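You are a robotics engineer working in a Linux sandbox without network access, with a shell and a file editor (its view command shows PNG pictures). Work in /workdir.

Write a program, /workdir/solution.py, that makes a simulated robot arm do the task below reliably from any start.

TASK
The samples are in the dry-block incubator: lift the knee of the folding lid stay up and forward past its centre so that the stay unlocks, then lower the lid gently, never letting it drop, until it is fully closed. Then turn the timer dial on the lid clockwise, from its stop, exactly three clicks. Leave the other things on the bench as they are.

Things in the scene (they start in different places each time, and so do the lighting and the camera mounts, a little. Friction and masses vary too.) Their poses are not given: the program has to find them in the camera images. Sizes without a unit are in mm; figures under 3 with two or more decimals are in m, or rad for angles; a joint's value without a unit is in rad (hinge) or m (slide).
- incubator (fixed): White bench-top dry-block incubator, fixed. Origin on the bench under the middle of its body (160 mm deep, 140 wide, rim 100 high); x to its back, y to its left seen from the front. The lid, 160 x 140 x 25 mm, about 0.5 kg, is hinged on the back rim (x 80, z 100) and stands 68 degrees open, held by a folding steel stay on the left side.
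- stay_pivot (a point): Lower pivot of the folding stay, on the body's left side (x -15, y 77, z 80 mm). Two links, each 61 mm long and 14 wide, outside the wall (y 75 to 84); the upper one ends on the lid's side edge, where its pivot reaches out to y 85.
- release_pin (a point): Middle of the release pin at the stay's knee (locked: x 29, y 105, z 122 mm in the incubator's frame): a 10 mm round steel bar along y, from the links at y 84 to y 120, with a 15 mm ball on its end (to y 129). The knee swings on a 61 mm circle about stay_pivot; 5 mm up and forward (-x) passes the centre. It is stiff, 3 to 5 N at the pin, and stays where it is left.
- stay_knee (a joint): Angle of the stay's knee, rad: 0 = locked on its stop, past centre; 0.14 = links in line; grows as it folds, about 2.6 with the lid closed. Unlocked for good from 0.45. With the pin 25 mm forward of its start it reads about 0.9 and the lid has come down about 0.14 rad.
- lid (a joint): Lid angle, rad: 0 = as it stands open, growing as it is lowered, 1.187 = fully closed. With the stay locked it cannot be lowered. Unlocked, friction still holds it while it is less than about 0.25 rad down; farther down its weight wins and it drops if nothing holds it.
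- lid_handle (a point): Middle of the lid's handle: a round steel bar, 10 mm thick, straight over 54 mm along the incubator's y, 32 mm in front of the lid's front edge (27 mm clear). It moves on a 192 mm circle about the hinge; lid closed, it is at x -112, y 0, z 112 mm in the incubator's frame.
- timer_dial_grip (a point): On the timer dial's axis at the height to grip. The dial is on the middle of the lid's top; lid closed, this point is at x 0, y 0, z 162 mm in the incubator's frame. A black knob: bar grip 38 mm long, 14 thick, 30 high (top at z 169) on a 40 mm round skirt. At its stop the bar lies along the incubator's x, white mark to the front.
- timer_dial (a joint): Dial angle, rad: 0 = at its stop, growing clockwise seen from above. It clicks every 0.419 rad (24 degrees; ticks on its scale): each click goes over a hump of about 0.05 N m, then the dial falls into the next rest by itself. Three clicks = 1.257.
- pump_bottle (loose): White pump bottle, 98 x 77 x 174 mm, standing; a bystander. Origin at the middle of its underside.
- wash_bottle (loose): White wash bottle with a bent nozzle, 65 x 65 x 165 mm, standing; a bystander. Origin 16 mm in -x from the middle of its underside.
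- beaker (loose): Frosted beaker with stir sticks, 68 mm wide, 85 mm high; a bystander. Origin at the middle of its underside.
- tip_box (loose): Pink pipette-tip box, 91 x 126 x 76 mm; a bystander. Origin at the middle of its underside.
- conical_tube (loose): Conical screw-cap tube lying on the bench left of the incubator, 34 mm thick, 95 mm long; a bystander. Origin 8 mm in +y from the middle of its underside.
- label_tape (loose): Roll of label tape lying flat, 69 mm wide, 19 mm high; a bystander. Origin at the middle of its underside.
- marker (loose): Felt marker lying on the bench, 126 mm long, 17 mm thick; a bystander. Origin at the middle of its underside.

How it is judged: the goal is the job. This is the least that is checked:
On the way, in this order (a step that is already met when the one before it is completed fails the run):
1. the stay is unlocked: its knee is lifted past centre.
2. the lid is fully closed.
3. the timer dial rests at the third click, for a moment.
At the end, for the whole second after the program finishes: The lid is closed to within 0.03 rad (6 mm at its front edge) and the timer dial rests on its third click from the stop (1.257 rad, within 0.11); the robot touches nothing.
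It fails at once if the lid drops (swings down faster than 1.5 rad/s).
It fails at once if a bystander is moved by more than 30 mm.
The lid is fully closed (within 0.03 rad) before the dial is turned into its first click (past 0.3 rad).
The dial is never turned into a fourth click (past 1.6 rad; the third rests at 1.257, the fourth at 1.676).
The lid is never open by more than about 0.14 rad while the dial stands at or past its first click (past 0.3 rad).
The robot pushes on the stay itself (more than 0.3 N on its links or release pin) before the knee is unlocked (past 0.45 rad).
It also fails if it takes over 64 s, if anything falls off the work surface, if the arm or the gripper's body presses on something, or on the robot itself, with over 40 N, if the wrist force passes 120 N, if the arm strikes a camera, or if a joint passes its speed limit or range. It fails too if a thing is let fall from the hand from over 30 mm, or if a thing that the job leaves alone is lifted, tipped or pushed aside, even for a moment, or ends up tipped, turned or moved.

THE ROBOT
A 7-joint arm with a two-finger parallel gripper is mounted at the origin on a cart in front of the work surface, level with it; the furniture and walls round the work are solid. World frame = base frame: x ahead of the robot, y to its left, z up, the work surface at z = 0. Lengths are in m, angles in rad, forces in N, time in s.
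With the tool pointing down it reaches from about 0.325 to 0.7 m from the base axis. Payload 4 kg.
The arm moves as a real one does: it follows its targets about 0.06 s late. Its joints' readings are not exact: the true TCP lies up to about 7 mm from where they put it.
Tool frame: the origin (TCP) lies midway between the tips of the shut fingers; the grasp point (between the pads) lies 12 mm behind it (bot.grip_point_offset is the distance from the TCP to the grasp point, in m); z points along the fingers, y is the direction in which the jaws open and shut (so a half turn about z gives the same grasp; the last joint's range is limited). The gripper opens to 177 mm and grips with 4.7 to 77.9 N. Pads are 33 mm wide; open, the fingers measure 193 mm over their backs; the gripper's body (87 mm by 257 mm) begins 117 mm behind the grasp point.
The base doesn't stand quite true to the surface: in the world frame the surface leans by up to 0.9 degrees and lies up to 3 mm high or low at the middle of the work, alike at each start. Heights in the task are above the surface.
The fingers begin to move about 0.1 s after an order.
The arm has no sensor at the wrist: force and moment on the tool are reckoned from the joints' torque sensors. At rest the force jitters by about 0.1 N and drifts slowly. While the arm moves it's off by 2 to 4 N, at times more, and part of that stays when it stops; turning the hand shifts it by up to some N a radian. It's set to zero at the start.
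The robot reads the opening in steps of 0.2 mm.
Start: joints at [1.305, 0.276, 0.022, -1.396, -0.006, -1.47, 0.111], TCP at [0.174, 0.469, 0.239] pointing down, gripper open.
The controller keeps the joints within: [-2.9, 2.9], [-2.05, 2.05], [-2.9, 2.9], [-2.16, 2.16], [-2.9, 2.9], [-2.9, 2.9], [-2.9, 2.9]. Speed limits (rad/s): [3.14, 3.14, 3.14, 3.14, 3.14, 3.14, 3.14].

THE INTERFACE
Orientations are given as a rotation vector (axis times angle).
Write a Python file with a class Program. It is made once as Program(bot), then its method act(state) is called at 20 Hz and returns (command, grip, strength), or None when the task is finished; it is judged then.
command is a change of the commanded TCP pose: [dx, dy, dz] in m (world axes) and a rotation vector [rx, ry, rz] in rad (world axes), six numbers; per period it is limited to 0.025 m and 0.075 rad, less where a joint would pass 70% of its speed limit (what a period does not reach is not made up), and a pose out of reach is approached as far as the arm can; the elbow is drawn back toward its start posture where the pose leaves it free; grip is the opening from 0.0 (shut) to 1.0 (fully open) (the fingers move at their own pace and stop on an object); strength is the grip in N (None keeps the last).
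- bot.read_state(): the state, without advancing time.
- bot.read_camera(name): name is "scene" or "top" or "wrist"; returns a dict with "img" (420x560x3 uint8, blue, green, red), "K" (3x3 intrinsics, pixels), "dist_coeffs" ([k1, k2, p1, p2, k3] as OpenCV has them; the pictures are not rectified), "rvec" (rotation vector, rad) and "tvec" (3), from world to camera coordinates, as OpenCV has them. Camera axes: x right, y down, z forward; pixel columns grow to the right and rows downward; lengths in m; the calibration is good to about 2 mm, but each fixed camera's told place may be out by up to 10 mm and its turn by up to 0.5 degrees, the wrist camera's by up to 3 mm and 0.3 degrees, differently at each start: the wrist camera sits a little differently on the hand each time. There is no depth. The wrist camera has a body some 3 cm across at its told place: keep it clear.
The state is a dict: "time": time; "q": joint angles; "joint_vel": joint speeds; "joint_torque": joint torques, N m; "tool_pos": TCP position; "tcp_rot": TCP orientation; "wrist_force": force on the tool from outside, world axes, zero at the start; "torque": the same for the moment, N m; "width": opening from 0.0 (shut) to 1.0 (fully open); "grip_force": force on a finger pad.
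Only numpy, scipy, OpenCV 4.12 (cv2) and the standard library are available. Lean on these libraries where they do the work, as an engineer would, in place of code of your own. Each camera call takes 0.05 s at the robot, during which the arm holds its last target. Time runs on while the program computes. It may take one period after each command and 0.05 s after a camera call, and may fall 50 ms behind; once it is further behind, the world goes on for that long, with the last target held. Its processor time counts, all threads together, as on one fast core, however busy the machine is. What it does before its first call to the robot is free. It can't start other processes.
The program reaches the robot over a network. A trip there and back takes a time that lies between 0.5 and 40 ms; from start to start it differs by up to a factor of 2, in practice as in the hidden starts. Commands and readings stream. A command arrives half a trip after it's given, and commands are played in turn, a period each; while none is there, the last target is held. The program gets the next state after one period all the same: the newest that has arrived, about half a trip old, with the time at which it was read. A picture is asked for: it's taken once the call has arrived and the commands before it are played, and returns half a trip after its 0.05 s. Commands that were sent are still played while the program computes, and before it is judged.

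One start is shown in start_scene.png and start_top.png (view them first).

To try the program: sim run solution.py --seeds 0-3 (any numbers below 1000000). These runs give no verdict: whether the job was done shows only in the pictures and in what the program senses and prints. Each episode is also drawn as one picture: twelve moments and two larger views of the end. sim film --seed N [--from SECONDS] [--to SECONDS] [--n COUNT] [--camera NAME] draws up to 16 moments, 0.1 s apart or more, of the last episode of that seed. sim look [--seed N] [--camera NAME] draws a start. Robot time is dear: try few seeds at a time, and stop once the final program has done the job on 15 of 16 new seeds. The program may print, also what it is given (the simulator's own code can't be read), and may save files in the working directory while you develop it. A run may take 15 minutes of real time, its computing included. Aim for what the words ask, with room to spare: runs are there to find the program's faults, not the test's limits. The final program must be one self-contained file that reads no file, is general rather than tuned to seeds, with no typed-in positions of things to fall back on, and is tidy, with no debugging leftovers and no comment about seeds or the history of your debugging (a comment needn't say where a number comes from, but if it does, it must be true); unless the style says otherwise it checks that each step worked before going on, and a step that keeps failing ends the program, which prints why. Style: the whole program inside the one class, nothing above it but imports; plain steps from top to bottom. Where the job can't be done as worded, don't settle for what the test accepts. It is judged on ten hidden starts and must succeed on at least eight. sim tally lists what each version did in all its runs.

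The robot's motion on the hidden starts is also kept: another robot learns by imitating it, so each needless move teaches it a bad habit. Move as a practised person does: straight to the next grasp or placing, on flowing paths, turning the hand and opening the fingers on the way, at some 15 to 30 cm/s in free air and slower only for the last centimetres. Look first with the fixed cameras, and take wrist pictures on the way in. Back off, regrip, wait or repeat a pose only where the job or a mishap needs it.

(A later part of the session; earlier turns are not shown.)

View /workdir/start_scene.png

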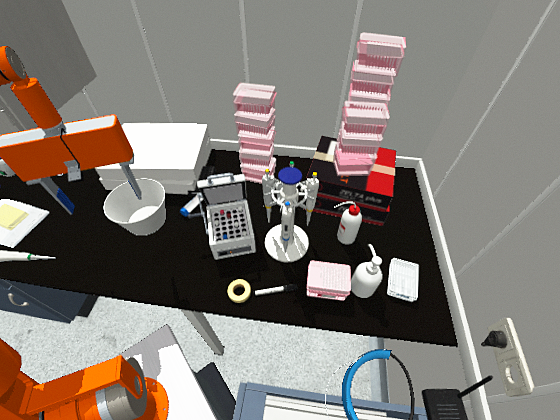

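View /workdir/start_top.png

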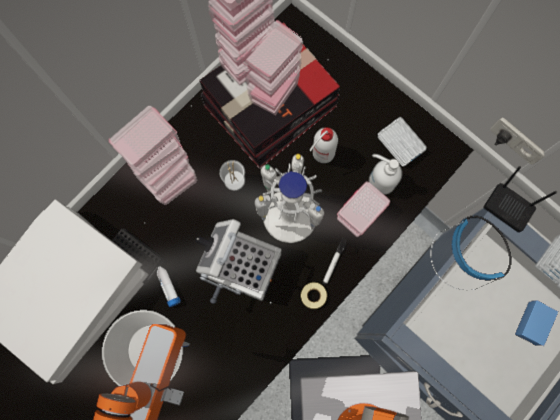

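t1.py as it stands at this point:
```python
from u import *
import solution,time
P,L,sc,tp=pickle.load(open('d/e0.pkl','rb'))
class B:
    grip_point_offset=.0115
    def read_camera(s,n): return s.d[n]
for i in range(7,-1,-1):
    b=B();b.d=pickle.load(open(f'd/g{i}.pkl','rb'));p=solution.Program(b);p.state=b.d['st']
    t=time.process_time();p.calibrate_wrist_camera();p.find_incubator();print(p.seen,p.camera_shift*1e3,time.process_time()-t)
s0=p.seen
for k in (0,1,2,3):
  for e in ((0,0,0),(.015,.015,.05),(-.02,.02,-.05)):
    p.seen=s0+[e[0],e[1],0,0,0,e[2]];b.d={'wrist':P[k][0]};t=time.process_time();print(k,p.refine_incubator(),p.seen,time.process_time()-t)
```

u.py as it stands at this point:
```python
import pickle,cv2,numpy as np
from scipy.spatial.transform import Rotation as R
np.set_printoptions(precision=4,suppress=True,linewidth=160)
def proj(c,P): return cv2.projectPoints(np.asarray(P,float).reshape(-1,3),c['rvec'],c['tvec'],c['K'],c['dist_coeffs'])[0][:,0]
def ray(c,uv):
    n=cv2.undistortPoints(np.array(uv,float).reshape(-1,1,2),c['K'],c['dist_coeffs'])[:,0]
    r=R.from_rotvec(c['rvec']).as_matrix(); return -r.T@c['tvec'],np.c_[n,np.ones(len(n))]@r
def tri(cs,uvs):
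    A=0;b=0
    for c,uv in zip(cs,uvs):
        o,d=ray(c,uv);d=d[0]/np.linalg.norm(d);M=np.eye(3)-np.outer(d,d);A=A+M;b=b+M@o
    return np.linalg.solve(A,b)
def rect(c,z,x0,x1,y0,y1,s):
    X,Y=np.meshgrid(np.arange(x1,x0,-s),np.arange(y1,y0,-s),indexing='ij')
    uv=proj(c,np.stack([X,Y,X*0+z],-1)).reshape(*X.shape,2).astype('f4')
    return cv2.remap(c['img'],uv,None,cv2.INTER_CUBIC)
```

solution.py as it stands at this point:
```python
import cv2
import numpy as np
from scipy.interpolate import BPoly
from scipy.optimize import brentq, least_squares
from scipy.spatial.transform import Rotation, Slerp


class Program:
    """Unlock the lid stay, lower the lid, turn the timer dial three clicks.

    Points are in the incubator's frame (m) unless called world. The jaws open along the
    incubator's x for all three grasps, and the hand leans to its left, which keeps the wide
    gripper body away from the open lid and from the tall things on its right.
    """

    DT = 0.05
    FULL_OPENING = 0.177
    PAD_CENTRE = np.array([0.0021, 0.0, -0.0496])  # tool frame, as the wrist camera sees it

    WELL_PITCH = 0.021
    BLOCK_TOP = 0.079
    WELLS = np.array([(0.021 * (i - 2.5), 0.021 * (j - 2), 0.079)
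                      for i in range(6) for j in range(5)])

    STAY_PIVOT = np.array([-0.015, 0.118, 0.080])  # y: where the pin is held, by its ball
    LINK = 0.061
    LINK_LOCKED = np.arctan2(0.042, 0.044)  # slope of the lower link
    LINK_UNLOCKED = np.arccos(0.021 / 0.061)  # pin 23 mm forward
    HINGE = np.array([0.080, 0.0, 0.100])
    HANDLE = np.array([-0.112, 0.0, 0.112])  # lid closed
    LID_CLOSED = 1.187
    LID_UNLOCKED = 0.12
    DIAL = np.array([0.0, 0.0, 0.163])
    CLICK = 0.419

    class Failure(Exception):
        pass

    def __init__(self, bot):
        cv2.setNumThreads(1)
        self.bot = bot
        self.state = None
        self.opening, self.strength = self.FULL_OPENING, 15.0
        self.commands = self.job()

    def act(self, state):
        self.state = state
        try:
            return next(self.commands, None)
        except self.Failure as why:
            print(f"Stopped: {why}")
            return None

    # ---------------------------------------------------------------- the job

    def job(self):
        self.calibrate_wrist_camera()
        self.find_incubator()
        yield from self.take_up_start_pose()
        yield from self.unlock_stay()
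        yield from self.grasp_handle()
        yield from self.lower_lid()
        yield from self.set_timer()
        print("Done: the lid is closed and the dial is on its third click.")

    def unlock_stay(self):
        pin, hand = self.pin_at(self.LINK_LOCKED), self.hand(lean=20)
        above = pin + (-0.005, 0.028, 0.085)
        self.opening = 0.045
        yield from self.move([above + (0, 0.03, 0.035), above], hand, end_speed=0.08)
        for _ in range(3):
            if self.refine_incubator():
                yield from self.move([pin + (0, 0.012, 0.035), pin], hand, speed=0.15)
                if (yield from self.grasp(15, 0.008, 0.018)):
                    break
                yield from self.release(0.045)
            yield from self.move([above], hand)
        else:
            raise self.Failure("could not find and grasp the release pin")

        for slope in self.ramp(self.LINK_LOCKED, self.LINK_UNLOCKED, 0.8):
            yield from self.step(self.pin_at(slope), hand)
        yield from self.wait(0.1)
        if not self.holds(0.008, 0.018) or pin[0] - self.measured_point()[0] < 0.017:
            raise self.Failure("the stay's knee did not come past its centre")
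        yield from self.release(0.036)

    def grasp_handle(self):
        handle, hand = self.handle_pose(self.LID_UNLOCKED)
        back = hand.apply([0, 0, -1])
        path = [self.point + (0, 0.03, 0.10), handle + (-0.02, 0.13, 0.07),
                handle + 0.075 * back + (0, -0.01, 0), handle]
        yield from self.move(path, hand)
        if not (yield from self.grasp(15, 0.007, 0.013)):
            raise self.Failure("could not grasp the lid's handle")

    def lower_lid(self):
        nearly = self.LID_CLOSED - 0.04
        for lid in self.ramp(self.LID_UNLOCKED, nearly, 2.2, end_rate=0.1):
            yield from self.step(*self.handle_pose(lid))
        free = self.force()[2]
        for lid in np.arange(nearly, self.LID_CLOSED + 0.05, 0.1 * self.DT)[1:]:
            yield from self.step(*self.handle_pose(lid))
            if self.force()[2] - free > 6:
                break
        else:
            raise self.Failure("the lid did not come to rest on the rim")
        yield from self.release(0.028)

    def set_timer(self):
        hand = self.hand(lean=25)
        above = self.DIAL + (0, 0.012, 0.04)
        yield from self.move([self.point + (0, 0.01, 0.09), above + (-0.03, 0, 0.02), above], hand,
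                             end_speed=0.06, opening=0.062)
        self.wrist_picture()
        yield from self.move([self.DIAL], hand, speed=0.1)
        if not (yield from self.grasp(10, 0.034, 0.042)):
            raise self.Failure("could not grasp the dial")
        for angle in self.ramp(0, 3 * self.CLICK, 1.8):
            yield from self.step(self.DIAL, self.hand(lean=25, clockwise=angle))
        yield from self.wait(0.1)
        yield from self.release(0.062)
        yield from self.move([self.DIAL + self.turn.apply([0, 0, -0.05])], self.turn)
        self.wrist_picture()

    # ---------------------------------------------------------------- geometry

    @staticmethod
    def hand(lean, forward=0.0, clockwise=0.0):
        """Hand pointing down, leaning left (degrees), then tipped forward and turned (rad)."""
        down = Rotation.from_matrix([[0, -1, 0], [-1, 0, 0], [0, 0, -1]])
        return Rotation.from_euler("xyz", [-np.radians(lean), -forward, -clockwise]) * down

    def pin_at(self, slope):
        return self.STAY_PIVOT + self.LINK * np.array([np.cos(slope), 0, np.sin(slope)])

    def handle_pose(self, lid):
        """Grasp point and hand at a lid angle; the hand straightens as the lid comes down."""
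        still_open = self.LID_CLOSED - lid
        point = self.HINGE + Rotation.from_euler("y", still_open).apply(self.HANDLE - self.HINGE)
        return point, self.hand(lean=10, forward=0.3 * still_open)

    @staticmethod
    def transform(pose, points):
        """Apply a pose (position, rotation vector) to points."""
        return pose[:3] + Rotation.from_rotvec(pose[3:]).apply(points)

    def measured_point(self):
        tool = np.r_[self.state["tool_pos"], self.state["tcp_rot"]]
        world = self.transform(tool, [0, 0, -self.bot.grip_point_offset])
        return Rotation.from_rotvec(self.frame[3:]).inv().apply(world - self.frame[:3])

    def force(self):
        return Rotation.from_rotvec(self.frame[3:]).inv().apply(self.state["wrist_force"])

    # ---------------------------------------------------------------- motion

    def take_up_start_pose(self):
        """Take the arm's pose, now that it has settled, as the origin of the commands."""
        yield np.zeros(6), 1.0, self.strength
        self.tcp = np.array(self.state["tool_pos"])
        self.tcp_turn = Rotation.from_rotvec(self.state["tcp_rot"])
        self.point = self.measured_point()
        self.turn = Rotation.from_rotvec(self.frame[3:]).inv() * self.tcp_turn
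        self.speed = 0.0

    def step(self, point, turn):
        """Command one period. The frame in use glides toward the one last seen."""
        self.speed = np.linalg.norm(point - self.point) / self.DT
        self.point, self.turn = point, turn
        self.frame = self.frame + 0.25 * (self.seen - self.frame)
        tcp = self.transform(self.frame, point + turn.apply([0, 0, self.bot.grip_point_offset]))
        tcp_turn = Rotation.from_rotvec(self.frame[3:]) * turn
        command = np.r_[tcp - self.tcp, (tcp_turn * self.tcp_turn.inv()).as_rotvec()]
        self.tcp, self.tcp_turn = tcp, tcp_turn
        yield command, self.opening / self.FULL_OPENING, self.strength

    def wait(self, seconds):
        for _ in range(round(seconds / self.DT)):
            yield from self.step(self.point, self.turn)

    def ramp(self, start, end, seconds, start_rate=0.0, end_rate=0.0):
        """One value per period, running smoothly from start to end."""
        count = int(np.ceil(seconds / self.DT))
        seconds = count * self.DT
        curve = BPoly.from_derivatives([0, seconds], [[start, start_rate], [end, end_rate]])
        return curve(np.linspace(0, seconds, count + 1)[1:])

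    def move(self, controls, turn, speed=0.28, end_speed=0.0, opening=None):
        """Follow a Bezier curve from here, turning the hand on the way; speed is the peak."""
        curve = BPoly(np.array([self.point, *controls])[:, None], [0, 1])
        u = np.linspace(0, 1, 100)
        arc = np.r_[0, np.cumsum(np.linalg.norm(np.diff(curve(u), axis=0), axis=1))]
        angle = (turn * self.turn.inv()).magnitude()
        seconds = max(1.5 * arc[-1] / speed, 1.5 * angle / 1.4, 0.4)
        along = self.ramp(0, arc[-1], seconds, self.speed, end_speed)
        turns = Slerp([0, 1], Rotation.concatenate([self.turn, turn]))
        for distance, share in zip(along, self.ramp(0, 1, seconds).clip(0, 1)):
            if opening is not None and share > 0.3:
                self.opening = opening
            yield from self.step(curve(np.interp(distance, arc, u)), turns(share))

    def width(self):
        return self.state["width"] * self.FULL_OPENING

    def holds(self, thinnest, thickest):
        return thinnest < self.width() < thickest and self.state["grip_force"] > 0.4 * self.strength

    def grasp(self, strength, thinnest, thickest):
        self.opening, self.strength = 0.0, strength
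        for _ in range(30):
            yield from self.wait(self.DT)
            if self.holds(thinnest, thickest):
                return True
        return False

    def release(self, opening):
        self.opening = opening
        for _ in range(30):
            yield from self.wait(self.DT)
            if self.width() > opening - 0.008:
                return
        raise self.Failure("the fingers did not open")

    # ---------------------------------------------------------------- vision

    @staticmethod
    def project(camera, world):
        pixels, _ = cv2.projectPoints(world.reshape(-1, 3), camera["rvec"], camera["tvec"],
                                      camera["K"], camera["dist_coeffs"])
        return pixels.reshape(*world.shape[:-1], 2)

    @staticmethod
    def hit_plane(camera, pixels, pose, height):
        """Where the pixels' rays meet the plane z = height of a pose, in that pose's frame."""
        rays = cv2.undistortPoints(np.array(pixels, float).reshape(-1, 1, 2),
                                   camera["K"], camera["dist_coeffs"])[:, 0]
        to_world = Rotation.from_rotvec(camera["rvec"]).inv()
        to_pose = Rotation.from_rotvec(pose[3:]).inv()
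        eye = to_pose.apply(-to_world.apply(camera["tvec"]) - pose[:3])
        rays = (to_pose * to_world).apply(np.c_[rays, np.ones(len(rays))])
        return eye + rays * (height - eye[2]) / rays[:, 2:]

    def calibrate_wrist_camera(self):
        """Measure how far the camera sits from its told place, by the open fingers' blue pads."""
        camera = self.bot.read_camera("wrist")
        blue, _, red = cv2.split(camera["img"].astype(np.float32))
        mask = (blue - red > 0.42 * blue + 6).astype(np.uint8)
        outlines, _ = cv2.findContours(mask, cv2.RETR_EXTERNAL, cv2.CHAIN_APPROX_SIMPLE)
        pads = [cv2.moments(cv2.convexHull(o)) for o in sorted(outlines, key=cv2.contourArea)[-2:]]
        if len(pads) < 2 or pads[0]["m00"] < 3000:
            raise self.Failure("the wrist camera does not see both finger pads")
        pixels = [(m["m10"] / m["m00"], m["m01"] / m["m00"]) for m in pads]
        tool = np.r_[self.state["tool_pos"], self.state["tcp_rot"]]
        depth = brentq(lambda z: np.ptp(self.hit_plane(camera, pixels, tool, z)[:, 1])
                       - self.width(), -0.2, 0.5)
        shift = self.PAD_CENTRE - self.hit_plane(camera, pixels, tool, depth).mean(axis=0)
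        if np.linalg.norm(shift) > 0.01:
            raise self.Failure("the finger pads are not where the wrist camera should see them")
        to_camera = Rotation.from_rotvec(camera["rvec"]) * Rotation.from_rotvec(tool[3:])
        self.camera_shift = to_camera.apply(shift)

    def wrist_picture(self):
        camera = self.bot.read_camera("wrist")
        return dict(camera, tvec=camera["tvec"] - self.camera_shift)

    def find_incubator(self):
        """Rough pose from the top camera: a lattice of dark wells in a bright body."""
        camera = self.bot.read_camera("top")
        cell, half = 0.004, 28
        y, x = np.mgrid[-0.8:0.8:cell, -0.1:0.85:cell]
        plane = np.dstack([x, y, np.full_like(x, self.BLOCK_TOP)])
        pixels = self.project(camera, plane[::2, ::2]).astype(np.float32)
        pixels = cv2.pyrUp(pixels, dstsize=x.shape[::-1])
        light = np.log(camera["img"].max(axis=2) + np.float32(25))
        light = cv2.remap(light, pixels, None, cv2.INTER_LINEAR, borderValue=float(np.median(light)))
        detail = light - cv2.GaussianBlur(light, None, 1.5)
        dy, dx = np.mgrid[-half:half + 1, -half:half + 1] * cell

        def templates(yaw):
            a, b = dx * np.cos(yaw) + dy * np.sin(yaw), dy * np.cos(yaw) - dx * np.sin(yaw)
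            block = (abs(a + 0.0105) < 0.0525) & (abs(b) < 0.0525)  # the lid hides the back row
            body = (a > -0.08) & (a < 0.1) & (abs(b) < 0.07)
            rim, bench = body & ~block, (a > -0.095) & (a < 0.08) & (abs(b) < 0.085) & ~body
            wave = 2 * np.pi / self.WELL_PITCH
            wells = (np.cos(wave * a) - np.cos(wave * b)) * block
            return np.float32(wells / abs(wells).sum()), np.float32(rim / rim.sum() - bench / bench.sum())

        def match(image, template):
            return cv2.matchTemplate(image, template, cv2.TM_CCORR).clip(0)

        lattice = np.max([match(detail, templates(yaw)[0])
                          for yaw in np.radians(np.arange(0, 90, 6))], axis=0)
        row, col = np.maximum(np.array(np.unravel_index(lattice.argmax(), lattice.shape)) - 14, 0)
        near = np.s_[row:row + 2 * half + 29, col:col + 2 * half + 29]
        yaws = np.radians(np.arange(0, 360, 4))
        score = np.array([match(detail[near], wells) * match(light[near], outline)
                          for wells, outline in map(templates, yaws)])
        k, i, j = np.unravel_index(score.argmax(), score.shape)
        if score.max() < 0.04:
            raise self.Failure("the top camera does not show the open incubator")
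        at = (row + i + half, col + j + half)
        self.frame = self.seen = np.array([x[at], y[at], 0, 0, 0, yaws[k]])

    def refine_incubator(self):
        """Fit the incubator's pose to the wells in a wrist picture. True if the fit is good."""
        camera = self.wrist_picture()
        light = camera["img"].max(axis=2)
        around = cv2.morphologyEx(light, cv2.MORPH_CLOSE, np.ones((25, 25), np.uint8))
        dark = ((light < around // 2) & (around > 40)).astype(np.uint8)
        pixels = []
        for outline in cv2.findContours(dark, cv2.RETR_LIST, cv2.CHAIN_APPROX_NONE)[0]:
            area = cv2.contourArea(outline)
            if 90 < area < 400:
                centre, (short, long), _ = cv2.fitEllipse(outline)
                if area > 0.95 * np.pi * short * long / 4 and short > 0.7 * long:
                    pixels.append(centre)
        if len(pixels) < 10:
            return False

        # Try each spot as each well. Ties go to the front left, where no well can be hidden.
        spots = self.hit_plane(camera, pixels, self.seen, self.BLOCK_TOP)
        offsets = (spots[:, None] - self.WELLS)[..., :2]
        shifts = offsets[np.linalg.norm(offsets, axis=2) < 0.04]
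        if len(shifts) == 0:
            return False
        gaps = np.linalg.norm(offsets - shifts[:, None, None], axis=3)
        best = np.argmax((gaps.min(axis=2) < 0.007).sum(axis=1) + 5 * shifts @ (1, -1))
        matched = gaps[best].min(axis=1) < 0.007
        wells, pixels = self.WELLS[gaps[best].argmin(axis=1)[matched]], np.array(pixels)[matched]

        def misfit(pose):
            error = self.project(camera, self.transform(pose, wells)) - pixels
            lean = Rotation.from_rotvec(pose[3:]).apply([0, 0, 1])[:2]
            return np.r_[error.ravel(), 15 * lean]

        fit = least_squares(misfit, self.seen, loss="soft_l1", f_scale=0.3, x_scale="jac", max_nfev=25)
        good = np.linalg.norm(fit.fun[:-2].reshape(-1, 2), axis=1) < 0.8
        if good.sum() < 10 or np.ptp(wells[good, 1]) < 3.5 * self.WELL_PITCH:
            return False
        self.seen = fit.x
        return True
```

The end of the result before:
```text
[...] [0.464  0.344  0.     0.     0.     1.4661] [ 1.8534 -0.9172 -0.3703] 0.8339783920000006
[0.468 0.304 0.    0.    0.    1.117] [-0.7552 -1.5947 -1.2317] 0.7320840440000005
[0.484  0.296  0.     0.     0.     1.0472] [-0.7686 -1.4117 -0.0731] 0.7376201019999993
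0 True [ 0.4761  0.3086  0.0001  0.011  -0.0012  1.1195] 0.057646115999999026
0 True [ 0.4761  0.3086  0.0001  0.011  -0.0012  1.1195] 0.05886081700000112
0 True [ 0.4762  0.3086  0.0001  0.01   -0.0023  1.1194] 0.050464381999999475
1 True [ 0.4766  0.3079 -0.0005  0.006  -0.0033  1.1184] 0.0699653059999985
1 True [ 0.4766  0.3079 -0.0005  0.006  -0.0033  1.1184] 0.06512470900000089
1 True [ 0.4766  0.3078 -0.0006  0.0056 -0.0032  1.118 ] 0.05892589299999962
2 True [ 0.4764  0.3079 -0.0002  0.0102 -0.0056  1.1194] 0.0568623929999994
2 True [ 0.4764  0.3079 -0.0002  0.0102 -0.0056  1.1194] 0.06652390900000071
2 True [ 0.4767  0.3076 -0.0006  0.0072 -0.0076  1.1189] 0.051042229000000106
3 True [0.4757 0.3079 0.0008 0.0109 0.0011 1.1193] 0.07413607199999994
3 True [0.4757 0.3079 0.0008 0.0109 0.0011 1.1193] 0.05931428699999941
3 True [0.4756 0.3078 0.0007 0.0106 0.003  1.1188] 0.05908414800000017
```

```bash
cd /workdir; python3 - <<'E'
s=open('solution.py').read()
a=s.index('    def find_incubator(self):');b=s.index('    def refine_incubator')
s=s[:a]+'''    def templates(self, yaw):
        """What the top camera should see at a yaw: the wells, and the body against the bench."""
        y, x = np.mgrid[-self.HALF:self.HALF + 1, -self.HALF:self.HALF + 1] * self.CELL
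        x, y = x * np.cos(yaw) + y * np.sin(yaw), y * np.cos(yaw) - x * np.sin(yaw)
        block = (abs(x + 0.0105) < 0.0525) & (abs(y) < 0.0525)  # the lid hides the back row
        body = (x > -0.08) & (x < 0.1) & (abs(y) < 0.07)
        rim = body & ~block
        bench = (x > -0.095) & (x < 0.08) & (abs(y) < 0.085) & ~body
        wave = 2 * np.pi / self.WELL_PITCH
        wells = (np.cos(wave * x) - np.cos(wave * y)) * block
        return np.float32([wells / abs(wells).sum(), rim / rim.sum() - bench / bench.sum()])

    def find_incubator(self):
        """Rough pose from the top camera: a lattice of dark wells in a bright body."""
        camera = self.bot.read_camera("top")
        y, x = np.mgrid[-0.8:0.8:self.CELL, -0.1:0.85:self.CELL]
        plane = np.dstack([x, y, np.full_like(x, self.BLOCK_TOP)])
        pixels = cv2.resize(self.project(camera, plane[::8, ::8]), None, fx=8, fy=8)
        pixels = pixels[4:, 4:].astype(np.float32)
        light = np.log(camera["img"].max(axis=2) + np.float32(25))
        light = cv2.remap(light, pixels, None, cv2.INTER_LINEAR, borderValue=float(light.mean()))
        detail = light - cv2.GaussianBlur(light, None, 1.5)

        def match(image, template):
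            return cv2.matchTemplate(image, template, cv2.TM_CCORR).clip(0)

        # The lattice repeats every quarter turn; the outline then tells front from back.
        quarter = self.views[:len(self.views) // 4:2]
        lattice = np.max([match(detail, wells) for wells, _ in quarter], axis=0)
        row, col = np.maximum(np.array(np.unravel_index(lattice.argmax(), lattice.shape)) - 12, 0)
        near = np.s_[row:row + 2 * self.HALF + 24, col:col + 2 * self.HALF + 24]
        score = np.array([match(detail[near], wells) * match(light[near], outline)
                          for wells, outline in self.views])
        if score.max() < 0.04:
            raise self.Failure("the top camera does not show the open incubator")
        k, i, j = np.unravel_index(score.argmax(), score.shape)
        at = (row + i + self.HALF, col + j + self.HALF)
        self.frame = self.seen = np.array([x[at], y[at], 0, 0, 0, self.YAWS[k]])

'''+s[b:]
s=s.replace('''
    STAY_PIVOT =''','''    CELL, HALF = 0.004, 28  # top view: size of a cell, half the templates' width in cells
    YAWS = np.radians(np.arange(-180, 180, 4))

    STAY_PIVOT =''')
s=s.replace('''        self.commands = self.job()''','''        self.views = [self.templates(yaw) for yaw in self.YAWS]
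        self.commands = self.job()''')
open('solution.py','w').write(s)
E
OMP_NUM_THREADS=1 python3 t1.py | head -9
cat > go.sh <<'E'
cat solution.py wrap.py > dev.py; sim run dev.py --seeds $1
E
sh go.sh 0-0
```

```text
[0.476  0.328  0.     0.     0.     1.1868] [ 0.5302 -0.0499  0.3838] 0.79557444
[0.448  0.308  0.     0.     0.     1.2566] [-0.8641  2.5308 -0.6378] 0.7942764209999997
[0.468  0.296  0.     0.     0.     1.2566] [-0.8885 -0.446   1.8255] 0.7794115349999999
[0.484 0.312 0.    0.    0.    1.117] [-0.1529  1.4248 -2.1896] 0.7035817999999998
[0.448  0.284  0.     0.     0.     1.3265] [-0.0708  0.1105  0.7833] 0.8405277939999998
[0.46   0.344  0.     0.     0.     1.4661] [ 1.8534 -0.9172 -0.3703] 0.7803980139999993
[0.464 0.3   0.    0.    0.    1.117] [-0.7552 -1.5947 -1.2317] 0.6232923810000006
[0.48  0.296 0.    0.    0.    1.117] [-0.7686 -1.4117 -0.0731] 0.6042536379999994
0 True [ 0.4761  0.3086  0.0001  0.011  -0.0012  1.1195] 0.04662801200000022
seed 0: ran (15.31 s, 0.2 s of it while the program computed)
  peaks (forces smoothed over 0.04 s; joint_speed as a share of its limit): {'wrist_N': 20.92, 'joint_speed': 0.41}
  printed:
    Done: the lid is closed and the dial is on its third click.
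    /workdir/d/r_1799217632_868.pkl frame [ 4.7650e-01  3.0770e-01  1.0000e-04  9.3000e-03 -2.4000e-03  1.1188e+00] shift [-0.8 -1.4 -0.1] q4 -1.84..-0.80 q7 2.49 npics 5
seed 0 drawn, picture: /workdir/pics/film_10_0.png
1 run
```

```bash
cd /workdir; cat > lg.py <<'E'
from u import *
import glob,sys
f=sys.argv[1] if len(sys.argv)>1 and 'pkl' in sys.argv[1] else sorted(glob.glob('d/r_*'))[-1]
pics,L=pickle.load(open(f,'rb'))
np.set_printoptions(precision=1,floatmode='fixed')
for l in L[::int(sys.argv[2]) if len(sys.argv)>2 else 2]:
    s=l['st'];print('%.2f %-26s'%(s['time'],l['ph']),l['pt']*1e3,(l['mp']-l['pt'])*1e3,'F',l['f'],'Mz %.2f w %.1f g %.1f cpu %.0f'%(s['torque'][2],s['width']*177,s['grip_force'],l['cpu']*1e3))
cv2.imwrite('a.png',np.hstack([cv2.resize(p[1]['img'][:,70:490],None,fx=1.5,fy=1.5,interpolation=cv2.INTER_CUBIC) for p in pics[2:]]))
E
python3 lg.py
```

View /workdir/pics/film_10_0.png

View /workdir/a.png

```text
0.35 unlock_stay/move           [ 21.9 353.4 247.8] [-0.0  0.4  0.0] F [-1.1  0.0  0.0] Mz 0.06 w 177.0 g 0.0 cpu 4
0.45 unlock_stay/move           [ 21.9 350.7 247.7] [-0.0  2.8  0.1] F [-1.5  1.0 -0.8] Mz 0.08 w 177.0 g 0.0 cpu 0
0.55 unlock_stay/move           [ 22.0 345.4 247.5] [1.1 4.5 1.4] F [-0.1  1.5 -0.7] Mz 0.03 w 164.7 g 0.0 cpu 0
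0.65 unlock_stay/move           [ 22.0 337.9 247.2] [1.3 6.3 1.9] F [1.0 1.2 0.9] Mz -0.02 w 145.6 g 0.0 cpu 1
0.75 unlock_stay/move           [ 22.2 328.4 246.8] [1.3 8.3 2.1] F [ 0.7  1.3 -0.7] Mz -0.02 w 125.8 g 0.0 cpu 0
0.85 unlock_stay/move           [ 22.3 317.3 246.3] [ 1.2 10.0  2.4] F [ 0.5 -1.5 -0.1] Mz -0.06 w 105.9 g 0.0 cpu 0
0.95 unlock_stay/move           [ 22.5 304.7 245.5] [ 0.4 11.2  2.6] F [-0.2  0.3 -0.3] Mz 0.01 w 85.9 g 0.0 cpu 0
1.05 unlock_stay/move           [ 22.6 290.9 244.5] [-0.3 12.3  2.9] F [ 0.3 -1.0 -1.7] Mz -0.04 w 65.9 g 0.0 cpu 0
1.15 unlock_stay/move           [ 22.8 276.3 243.3] [-0.3 13.2  3.2] F [-0.7 -1.8 -0.5] Mz -0.08 w 48.8 g 0.0 cpu 0
1.25 unlock_stay/move           [ 23.0 261.1 241.8] [-0.3 14.0  3.9] F [-1.7 -2.0  1.1] Mz -0.11 w 45.5 g 0.0 cpu 0
1.35 unlock_stay/move           [ 23.2 245.5 240.0] [-0.2 14.2  5.8] F [-1.6 -2.0 -0.6] Mz -0.13 w 45.0 g 0.0 cpu 0
1.45 unlock_stay/move           [ 23.4 229.9 237.8] [-0.2 14.4  6.5] F [-1.7 -2.6 -0.8] Mz -0.18 w 45.0 g 0.0 cpu 1
1.55 unlock_stay/move           [ 23.5 214.5 235.1] [-0.1 14.2  6.9] F [-0.5 -2.5 -0.5] Mz -0.17 w 45.0 g 0.0 cpu 0
1.65 unlock_stay/move           [ 23.7 199.7 231.9] [-0.2 13.7  7.2] F [ 0.9 -4.0 -2.0] Mz -0.20 w 45.0 g 0.0 cpu 0
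1.75 unlock_stay/move           [ 23.8 185.7 228.2] [-1.1 13.3  6.7] F [-1.1 -2.2 -1.5] Mz -0.18 w 45.0 g 0.0 cpu 0
1.85 unlock_stay/move           [ 24.0 172.9 223.9] [-1.9 12.7  6.3] F [-2.8 -4.7  0.3] Mz -0.41 w 45.0 g 0.0 cpu 0
1.95 unlock_stay/move           [ 24.0 161.7 218.8] [-1.2 11.3  6.9] F [-0.9 -3.6 -0.4] Mz -0.23 w 45.0 g 0.0 cpu 0
2.05 unlock_stay/move           [ 24.1 152.6 213.2] [0.0 9.5 7.7] F [-3.3 -5.1  0.3] Mz -0.45 w 45.0 g 0.0 cpu 0
2.15 unlock_stay/move           [ 24.1 146.0 207.1] [1.9 6.8 9.5] F [-1.5 -2.7  0.8] Mz -0.27 w 45.0 g 0.0 cpu 0
2.31 unlock_stay/move           [ 25.0 143.0 197.8] [-4.2 -3.9 11.4] F [-2.3 -5.6  2.7] Mz -0.32 w 45.0 g 0.0 cpu 0
2.41 unlock_stay/move           [ 26.0 139.4 186.6] [-3.5 -2.6 14.5] F [-4.0 -3.4  0.7] Mz -0.44 w 45.0 g 0.0 cpu 1
2.51 unlock_stay/move           [ 27.0 135.4 174.3] [-1.4  0.5 15.1] F [-4.3 -3.5  0.8] Mz -0.52 w 45.0 g 0.0 cpu 0
2.61 unlock_stay/move           [ 27.8 131.3 161.7] [-1.4  1.1 15.0] F [-3.4 -4.8  1.1] Mz -0.47 w 45.0 g 0.0 cpu 0
2.71 unlock_stay/move           [ 28.5 127.3 149.6] [-1.1  1.5 14.3] F [-3.2 -4.3 -0.6] Mz -0.43 w 45.0 g 0.0 cpu 0
2.81 unlock_stay/move           [ 28.9 123.7 138.8] [-0.8  1.4 12.9] F [-4.4 -3.8 -0.2] Mz -0.49 w 45.0 g 0.0 cpu 0
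2.91 unlock_stay/move           [ 29.1 120.7 130.1] [-0.7  0.6 10.8] F [-3.3 -5.6  0.7] Mz -0.48 w 45.0 g 0.0 cpu 0
3.01 unlock_stay/move           [ 29.1 118.7 124.2] [-0.7 -0.5  7.9] F [-3.8 -2.9 -0.6] Mz -0.38 w 45.0 g 0.0 cpu 0
3.11 unlock_stay/move           [ 29.1 118.0 122.1] [-0.8 -2.0  4.2] F [-2.4 -4.9 -0.4] Mz -0.41 w 45.0 g 0.0 cpu 0
3.21 unlock_stay/grasp/wait     [ 29.1 118.0 122.1] [-0.9 -3.2  2.1] F [-4.2 -4.5  0.4] Mz -0.51 w 45.0 g 0.0 cpu 0
3.31 unlock_stay/grasp/wait     [ 29.1 118.0 122.1] [-0.8 -3.4  1.7] F [-4.0 -4.1  1.2] Mz -0.46 w 40.8 g 0.0 cpu 0
3.41 unlock_stay/grasp/wait     [ 29.1 118.0 122.1] [-0.6 -2.9  1.2] F [-4.2 -2.9  1.4] Mz -0.42 w 23.3 g 0.0 cpu 0
3.51 unlock_stay                [ 28.3 118.0 123.0] [-0.7 -2.7  0.1] F [-2.0 -1.2  3.8] Mz -0.19 w 14.0 g 14.9 cpu 0
3.61 unlock_stay                [ 26.0 118.0 125.2] [ 1.6 -2.7 -1.9] F [-2.8 -2.2 -3.2] Mz -0.28 w 14.0 g 15.0 cpu 1
3.71 unlock_stay                [ 22.6 118.0 128.0] [ 3.3 -2.7 -3.0] F [-0.9 -4.5 -7.1] Mz -0.17 w 14.0 g 15.0 cpu 0
3.81 unlock_stay                [ 18.4 118.0 131.0] [ 4.1 -2.7 -2.4] F [-2.0 -5.4 -7.0] Mz -0.33 w 14.0 g 15.0 cpu 0
3.91 unlock_stay                [ 14.0 118.0 133.6] [ 4.3 -2.6 -1.2] F [-0.1 -4.9 -6.8] Mz -0.16 w 14.0 g 15.0 cpu 0
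4.01 unlock_stay                [ 10.0 118.0 135.6] [ 4.1 -2.6  0.2] F [ 0.7 -4.0 -5.7] Mz -0.08 w 14.0 g 15.0 cpu 0
4.11 unlock_stay                [  7.1 118.0 136.8] [ 3.3 -2.6  1.4] F [ 0.4 -4.8 -4.5] Mz -0.13 w 14.0 g 15.0 cpu 1
4.21 unlock_stay                [  6.0 118.0 137.3] [ 1.8 -2.6  2.5] F [ 2.1 -4.5 -4.3] Mz 0.02 w 14.0 g 15.0 cpu 0
4.31 unlock_stay/wait           [  6.0 118.0 137.3] [ 0.6 -2.5  3.2] F [ 1.1 -7.2 -4.8] Mz -0.12 w 14.0 g 15.0 cpu 0
4.41 unlock_stay/release/wait   [  6.0 118.0 137.3] [ 0.5 -2.5  3.2] F [ 1.2 -6.2 -3.8] Mz -0.09 w 14.0 g 15.0 cpu 0
4.51 unlock_stay/release/wait   [  6.0 118.0 137.3] [-1.0 -2.4  3.0] F [-4.4 -3.9  0.7] Mz -0.50 w 18.4 g 0.0 cpu 0
4.61 grasp_handle/move          [  6.0 118.2 138.1] [-3.0 -2.9  1.4] F [-3.2 -2.8  0.4] Mz -0.34 w 32.7 g 0.0 cpu 3
4.71 grasp_handle/move          [  5.9 120.0 144.4] [-2.0 -4.2 -4.3] F [-2.8 -3.9  1.0] Mz -0.37 w 35.6 g 0.0 cpu 0
4.81 grasp_handle/move          [  5.6 123.0 156.2] [ -2.5  -6.0 -10.7] F [-2.9 -3.6 -0.4] Mz -0.36 w 36.0 g 0.0 cpu 0
4.91 grasp_handle/move          [  4.8 126.2 172.9] [ -2.3  -6.9 -15.5] F [-3.4 -4.2 -0.9] Mz -0.43 w 36.0 g 0.0 cpu 0
5.01 grasp_handle/move          [  3.2 128.7 193.6] [ -0.6  -5.5 -19.0] F [-2.8 -3.4 -1.1] Mz -0.38 w 36.0 g 0.0 cpu 0
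5.11 grasp_handle/move          [  0.6 128.9 217.5] [  0.4  -3.4 -22.0] F [-3.6 -2.5 -1.4] Mz -0.39 w 36.0 g 0.0 cpu 0
5.21 grasp_handle/move          [ -2.9 125.5 243.2] [ -0.1   0.3 -23.9] F [-5.3 -2.6  0.4] Mz -0.46 w 36.0 g 0.0 cpu 0
5.31 grasp_handle/move          [ -7.1 116.9 269.0] [  0.9   5.9 -23.9] F [-2.8 -5.2 -1.9] Mz -0.51 w 36.0 g 0.0 cpu 0
5.41 grasp_handle/move          [-11.4 101.9 292.1] [  1.9  13.8 -21.3] F [-3.3 -2.5  1.3] Mz -0.46 w 36.0 g 0.0 cpu 1
5.51 grasp_handle/move          [-14.8  80.8 309.1] [  1.3  20.2 -15.1] F [-4.0 -3.1 -0.6] Mz -0.48 w 36.0 g 0.0 cpu 1
5.61 grasp_handle/move          [-16.4  56.0 317.0] [-0.7 23.9 -5.8] F [-3.0 -2.5  1.3] Mz -0.38 w 36.0 g 0.0 cpu 0
5.71 grasp_handle/move          [-15.4  32.3 315.0] [-4.8 23.3  4.6] F [-3.6 -5.6  2.0] Mz -0.60 w 36.0 g 0.0 cpu 0
5.81 grasp_handle/move          [-12.3  14.3 305.0] [-7.9 16.4 13.7] F [-1.7 -2.4  0.6] Mz -0.27 w 36.0 g 0.0 cpu 0
5.91 grasp_handle/move          [ -8.1   4.4 292.0] [-10.4   4.2  19.2] F [-3.4 -5.1  2.5] Mz -0.52 w 36.0 g 0.0 cpu 1
6.01 grasp_handle/move          [ -4.5   0.8 280.9] [-9.8 -2.3 17.5] F [-2.5 -4.6 -1.4] Mz -0.48 w 36.0 g 0.0 cpu 0
6.11 grasp_handle/move          [ -2.5   0.0 274.8] [-6.3 -2.6 12.2] F [-2.6 -3.3 -0.5] Mz -0.44 w 36.0 g 0.0 cpu 0
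6.21 grasp_handle/grasp/wait    [ -2.2   0.0 273.9] [-3.6 -3.0  6.3] F [-4.3 -6.1 -0.5] Mz -0.76 w 36.0 g 0.0 cpu 0
6.31 grasp_handle/grasp/wait    [ -2.2   0.0 273.9] [-2.3 -3.2  4.4] F [-2.8 -3.7  0.1] Mz -0.47 w 36.0 g 0.0 cpu 0
6.41 grasp_handle/grasp/wait    [ -2.2   0.0 273.9] [-1.2 -2.4  3.6] F [-3.8 -4.9  0.8] Mz -0.65 w 23.7 g 0.0 cpu 0
6.51 lower_lid                  [ -2.4   0.0 273.8] [ 0.3 -2.0  3.5] F [-4.7 -3.5  3.2] Mz -0.55 w 9.7 g 14.3 cpu 0
6.61 lower_lid                  [ -4.4   0.0 272.9] [ 2.4 -2.0  4.3] F [-9.5  0.7 13.2] Mz -0.45 w 9.7 g 15.0 cpu 0
6.71 lower_lid                  [ -8.1   0.0 271.0] [ 5.3 -2.0  5.8] F [-6.0  0.0 13.0] Mz -0.34 w 9.7 g 15.0 cpu 0
6.81 lower_lid                  [-13.3   0.0 268.2] [ 7.6 -2.0  7.1] F [-7.3  2.0 12.3] Mz -0.19 w 9.7 g 15.0 cpu 0
6.91 lower_lid                  [-19.8   0.0 264.5] [ 8.5 -2.0  7.8] F [-7.4  1.2 14.5] Mz -0.31 w 9.7 g 15.0 cpu 0
7.01 lower_lid                  [-27.3   0.0 259.7] [ 9.0 -2.0  8.4] F [-9.0  0.1 10.3] Mz -0.46 w 9.7 g 15.0 cpu 0
7.11 lower_lid                  [-35.5   0.0 253.9] [ 9.2 -2.0  8.9] F [-8.0  1.3 11.3] Mz -0.33 w 9.7 g 15.0 cpu 1
7.21 lower_lid                  [-44.1   0.0 247.0] [ 9.1 -1.9  9.4] F [-7.7  0.2  8.0] Mz -0.40 w 9.7 g 15.0 cpu 0
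7.31 lower_lid                  [-52.9   0.0 239.1] [ 8.8 -1.8  9.8] F [-7.6 -2.3  5.6] Mz -0.56 w 9.7 g 15.0 cpu 1
7.41 lower_lid                  [-61.6   0.0 230.2] [ 8.2 -1.8  9.9] F [-4.6 -3.5  2.2] Mz -0.50 w 9.7 g 15.0 cpu 0
7.51 lower_lid                  [-69.9   0.0 220.5] [ 8.1 -1.8 10.7] F [-1.1 -3.2  1.3] Mz -0.30 w 9.7 g 15.0 cpu 0
7.61 lower_lid                  [-77.7   0.0 210.1] [ 8.3 -1.7 12.6] F [-0.7 -3.4 -0.9] Mz -0.27 w 9.7 g 15.0 cpu 1
7.71 lower_lid                  [-84.8   0.0 199.3] [ 7.5 -1.7 13.8] F [-0.4 -3.0 -1.9] Mz -0.26 w 9.7 g 15.0 cpu 0
7.81 lower_lid                  [-91.0   0.0 188.1] [ 5.9 -1.7 13.8] F [-2.6 -3.4  0.1] Mz -0.38 w 9.7 g 15.0 cpu 0
7.91 lower_lid                  [-96.3   0.0 177.0] [ 4.3 -1.7 13.3] F [-1.7 -2.6  0.1] Mz -0.33 w 9.7 g 15.0 cpu 0
8.01 lower_lid                  [-100.7    0.0  166.1] [ 2.9 -1.6 12.7] F [-3.5  0.1  0.9] Mz -0.24 w 9.7 g 15.0 cpu 1
8.11 lower_lid                  [-104.1    0.0  155.7] [ 2.0 -1.7 12.0] F [-3.8 -0.1  0.7] Mz -0.31 w 9.7 g 15.0 cpu 0
8.21 lower_lid                  [-106.8    0.0  146.1] [ 1.3 -1.7 11.1] F [-5.7  2.2  2.3] Mz -0.32 w 9.7 g 15.0 cpu 0
8.31 lower_lid                  [-108.7    0.0  137.6] [ 0.6 -1.6 10.0] F [-4.7  2.5  1.6] Mz -0.25 w 9.7 g 15.0 cpu 0
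8.41 lower_lid                  [-110.0    0.0  130.4] [-0.1 -1.6  8.6] F [-4.1  1.8  0.1] Mz -0.27 w 9.7 g 15.0 cpu 0
8.51 lower_lid                  [-110.8    0.0  124.8] [-0.6 -1.6  7.1] F [-2.0  0.7 -0.3] Mz -0.27 w 9.7 g 15.0 cpu 0
8.61 lower_lid                  [-111.2    0.0  120.9] [-1.0 -1.6  5.2] F [-5.5  0.5 -1.0] Mz -0.40 w 9.7 g 15.0 cpu 0
8.71 lower_lid                  [-111.5    0.0  118.7] [-1.3 -1.6  3.5] F [-4.3  1.1  0.2] Mz -0.33 w 9.7 g 15.0 cpu 0
8.81 lower_lid                  [-111.6    0.0  116.8] [-1.4 -1.6  3.2] F [-4.1  1.0 -0.2] Mz -0.32 w 9.7 g 15.0 cpu 1
8.91 lower_lid                  [-111.8    0.0  114.9] [-1.4 -1.6  3.2] F [-4.6  0.8  0.3] Mz -0.36 w 9.7 g 15.0 cpu 0
9.01 lower_lid                  [-111.9    0.0  113.0] [-1.4 -1.6  3.2] F [-6.8  2.0  0.7] Mz -0.42 w 9.7 g 15.0 cpu 0
9.11 lower_lid                  [-112.1    0.0  111.0] [-1.5 -1.6  3.2] F [-6.3  1.4 -0.9] Mz -0.42 w 9.7 g 15.0 cpu 1
9.21 lower_lid                  [-112.2    0.0  109.1] [-1.5 -1.6  3.2] F [-5.4  1.0  1.0] Mz -0.39 w 9.7 g 15.0 cpu 0
9.31 lower_lid/release/wait     [-112.2    0.0  109.1] [-1.5 -1.6  2.7] F [-10.0   7.7  19.2] Mz -0.63 w 9.7 g 15.0 cpu 0
9.41 lower_lid/release/wait     [-112.2    0.0  109.1] [-0.4 -3.8  2.4] F [-4.4 -3.0 -0.5] Mz -0.32 w 14.1 g 0.0 cpu 0
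9.51 set_timer/move             [-112.1    0.5  113.9] [-1.5 -5.8 -2.4] F [-2.4 -5.5 -3.0] Mz -0.34 w 25.9 g 0.0 cpu 1
9.61 set_timer/move             [-111.0    2.0  127.0] [ -3.3  -7.0 -12.4] F [-4.7 -5.0 -1.4] Mz -0.39 w 27.7 g 0.0 cpu 1
9.71 set_timer/move             [-106.9    4.0  145.8] [ -7.3  -5.7 -19.6] F [-4.8 -3.5 -2.0] Mz -0.36 w 27.9 g 0.0 cpu 0
9.81 set_timer/move             [-97.3   6.4 167.2] [-13.3  -5.8 -22.5] F [-4.2 -5.4  0.9] Mz -0.45 w 27.9 g 0.0 cpu 0
9.91 set_timer/move             [-81.0   8.6 187.1] [-20.2  -6.5 -20.6] F [-3.9 -4.3  1.8] Mz -0.42 w 32.3 g 0.0 cpu 2
10.01 set_timer/move             [-59.6  10.3 201.5] [-24.9  -6.0 -14.5] F [-4.6 -1.8 -1.2] Mz -0.40 w 49.6 g 0.0 cpu 0
10.11 set_timer/move             [-36.8  11.3 208.7] [-25.2  -4.8  -5.7] F [-4.1 -2.6  2.6] Mz -0.39 w 60.4 g 0.0 cpu 0
10.21 set_timer/move             [-16.9  11.8 209.0] [-21.6  -3.3   1.3] F [-4.2 -3.1  1.2] Mz -0.50 w 61.9 g 0.0 cpu 0
10.31 set_timer/move             [ -3.5  12.0 205.0] [-14.2  -2.7   5.5] F [-4.3 -3.4  2.8] Mz -0.53 w 62.1 g 0.0 cpu 0
10.41 set_timer/move             [  0.0  10.8 199.0] [-4.6 -0.9  7.3] F [-1.5 -3.6  0.9] Mz -0.37 w 62.1 g 0.0 cpu 11
10.56 set_timer/move             [  0.0   8.3 190.6] [-0.4  0.7 11.6] F [-2.9 -3.7  2.5] Mz -0.41 w 62.1 g 0.0 cpu 0
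10.66 set_timer/move             [  0.0   5.8 182.4] [ 2.7  1.6 11.7] F [-3.3 -5.7  1.7] Mz -0.55 w 62.1 g 0.0 cpu 0
10.76 set_timer/move             [  0.0   3.6 174.9] [ 1.3  0.8 10.4] F [-4.1 -1.9  2.3] Mz -0.42 w 62.1 g 0.0 cpu 1
10.86 set_timer/move             [  0.0   1.7 168.7] [ 0.5 -0.1  8.7] F [-2.4 -2.5  1.8] Mz -0.31 w 62.1 g 0.0 cpu 0
10.96 set_timer/move             [  0.0   0.5 164.5] [-0.1 -1.1  6.5] F [-2.2 -4.4 -0.2] Mz -0.38 w 62.1 g 0.0 cpu 0
11.06 set_timer/move             [  0.0   0.0 163.0] [-0.4 -2.1  3.8] F [-3.6 -4.0  1.6] Mz -0.47 w 62.1 g 0.0 cpu 0
11.16 set_timer/grasp/wait       [  0.0   0.0 163.0] [-0.6 -2.7  2.2] F [-4.4 -2.5 -0.3] Mz -0.49 w 62.1 g 0.0 cpu 0
11.26 set_timer/grasp/wait       [  0.0   0.0 163.0] [-0.8 -3.1  2.3] F [-5.1 -2.1  0.1] Mz -0.51 w 57.6 g 0.0 cpu 0
11.36 set_timer/grasp/wait       [  0.0   0.0 163.0] [-1.1 -3.6  2.4] F [-4.6 -1.3 -0.5] Mz -0.46 w 40.4 g 0.0 cpu 0
11.46 set_timer                  [  0.0   0.0 163.0] [-1.4 -3.6  2.5] F [-3.2 -1.5  2.4] Mz -0.39 w 37.8 g 10.0 cpu 1
11.56 set_timer                  [  0.0   0.0 163.0] [-1.4 -3.7  2.4] F [-2.8 -0.2  6.0] Mz -0.32 w 37.8 g 10.0 cpu 0
11.66 set_timer                  [  0.0   0.0 163.0] [-1.5 -3.6  2.4] F [-3.4 -1.4  6.2] Mz -0.39 w 37.8 g 10.0 cpu 2
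11.76 set_timer                  [  0.0   0.0 163.0] [-1.6 -3.7  2.3] F [-5.4 -1.4  7.1] Mz -0.56 w 37.8 g 10.0 cpu 0
11.86 set_timer                  [  0.0   0.0 163.0] [-1.8 -3.7  2.2] F [-4.0 -2.1  4.4] Mz -0.45 w 37.8 g 10.0 cpu 0
11.96 set_timer                  [  0.0   0.0 163.0] [-2.1 -3.6  2.1] F [-3.6 -2.9  3.7] Mz -0.47 w 37.8 g 10.0 cpu 0
12.06 set_timer                  [  0.0   0.0 163.0] [-2.4 -3.5  2.0] F [-3.6 -3.9  2.6] Mz -0.41 w 37.8 g 10.0 cpu 0
12.16 set_timer                  [  0.0   0.0 163.0] [-2.7 -3.5  1.9] F [-5.2 -3.7  2.9] Mz -0.48 w 37.8 g 10.0 cpu 1
12.26 set_timer                  [  0.0   0.0 163.0] [-2.9 -3.5  1.8] F [-6.0 -1.3  2.5] Mz -0.50 w 37.8 g 10.0 cpu 0
12.36 set_timer                  [  0.0   0.0 163.0] [-3.2 -3.4  1.7] F [-6.9 -3.4  3.9] Mz -0.57 w 37.8 g 10.0 cpu 0
12.46 set_timer                  [  0.0   0.0 163.0] [-3.5 -3.3  1.6] F [-7.6 -3.1  2.5] Mz -0.62 w 37.8 g 10.0 cpu 0
12.56 set_timer                  [  0.0   0.0 163.0] [-3.8 -3.2  1.5] F [-7.4 -1.4  2.2] Mz -0.59 w 37.8 g 10.0 cpu 0
12.66 set_timer                  [  0.0   0.0 163.0] [-4.0 -3.1  1.4] F [-8.3 -3.0  1.9] Mz -0.54 w 37.8 g 10.0 cpu 0
12.76 set_timer                  [  0.0   0.0 163.0] [-4.2 -3.0  1.4] F [-7.1 -1.2  1.5] Mz -0.46 w 37.8 g 10.0 cpu 0
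12.86 set_timer                  [  0.0   0.0 163.0] [-4.4 -2.8  1.3] F [-10.1  -1.1   1.7] Mz -0.75 w 37.8 g 10.0 cpu 0
12.96 set_timer                  [  0.0   0.0 163.0] [-4.5 -2.6  1.3] F [-10.0  -1.2   1.5] Mz -0.71 w 37.8 g 10.0 cpu 0
13.06 set_timer                  [  0.0   0.0 163.0] [-4.6 -2.5  1.3] F [-8.5 -1.1  1.9] Mz -0.55 w 37.8 g 10.0 cpu 0
13.16 set_timer                  [  0.0   0.0 163.0] [-4.6 -2.5  1.3] F [-10.6   0.8   0.4] Mz -0.72 w 37.8 g 10.0 cpu 0
13.26 set_timer/wait             [  0.0   0.0 163.0] [-4.6 -2.5  1.2] F [-13.3   1.3  -0.0] Mz -0.91 w 37.8 g 10.0 cpu 0
13.36 set_timer/release/wait     [  0.0   0.0 163.0] [-4.6 -2.5  1.2] F [-13.5   2.1   6.3] Mz -1.00 w 37.8 g 10.0 cpu 0
13.46 set_timer/release/wait     [  0.0   0.0 163.0] [-1.7 -3.0 -0.3] F [-6.2 -0.6  0.7] Mz -0.50 w 42.2 g 0.0 cpu 0
13.56 set_timer/move             [  0.9   0.3 164.9] [-1.4 -2.7 -2.7] F [-7.0 -1.1  0.7] Mz -0.41 w 57.6 g 0.0 cpu 2
13.66 set_timer/move             [  6.4   2.1 177.3] [ -5.7  -4.4 -13.1] F [-8.8 -1.6 -1.6] Mz -0.47 w 61.5 g 0.0 cpu 0
13.76 set_timer/move             [ 13.7   4.5 194.0] [ -8.2  -6.3 -14.8] F [-7.7 -1.1 -1.4] Mz -0.42 w 61.9 g 0.0 cpu 0
13.86 set_timer/move             [ 19.2   6.2 206.4] [-6.3 -6.9 -8.9] F [-6.7 -1.7  2.6] Mz -0.34 w 62.1 g 0.0 cpu 0
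13.96                            [ 20.1   6.5 208.3] [-1.1 -5.0  1.7] F [-6.8  0.5  3.2] Mz -0.51 w 62.1 g 0.0 cpu 7
```

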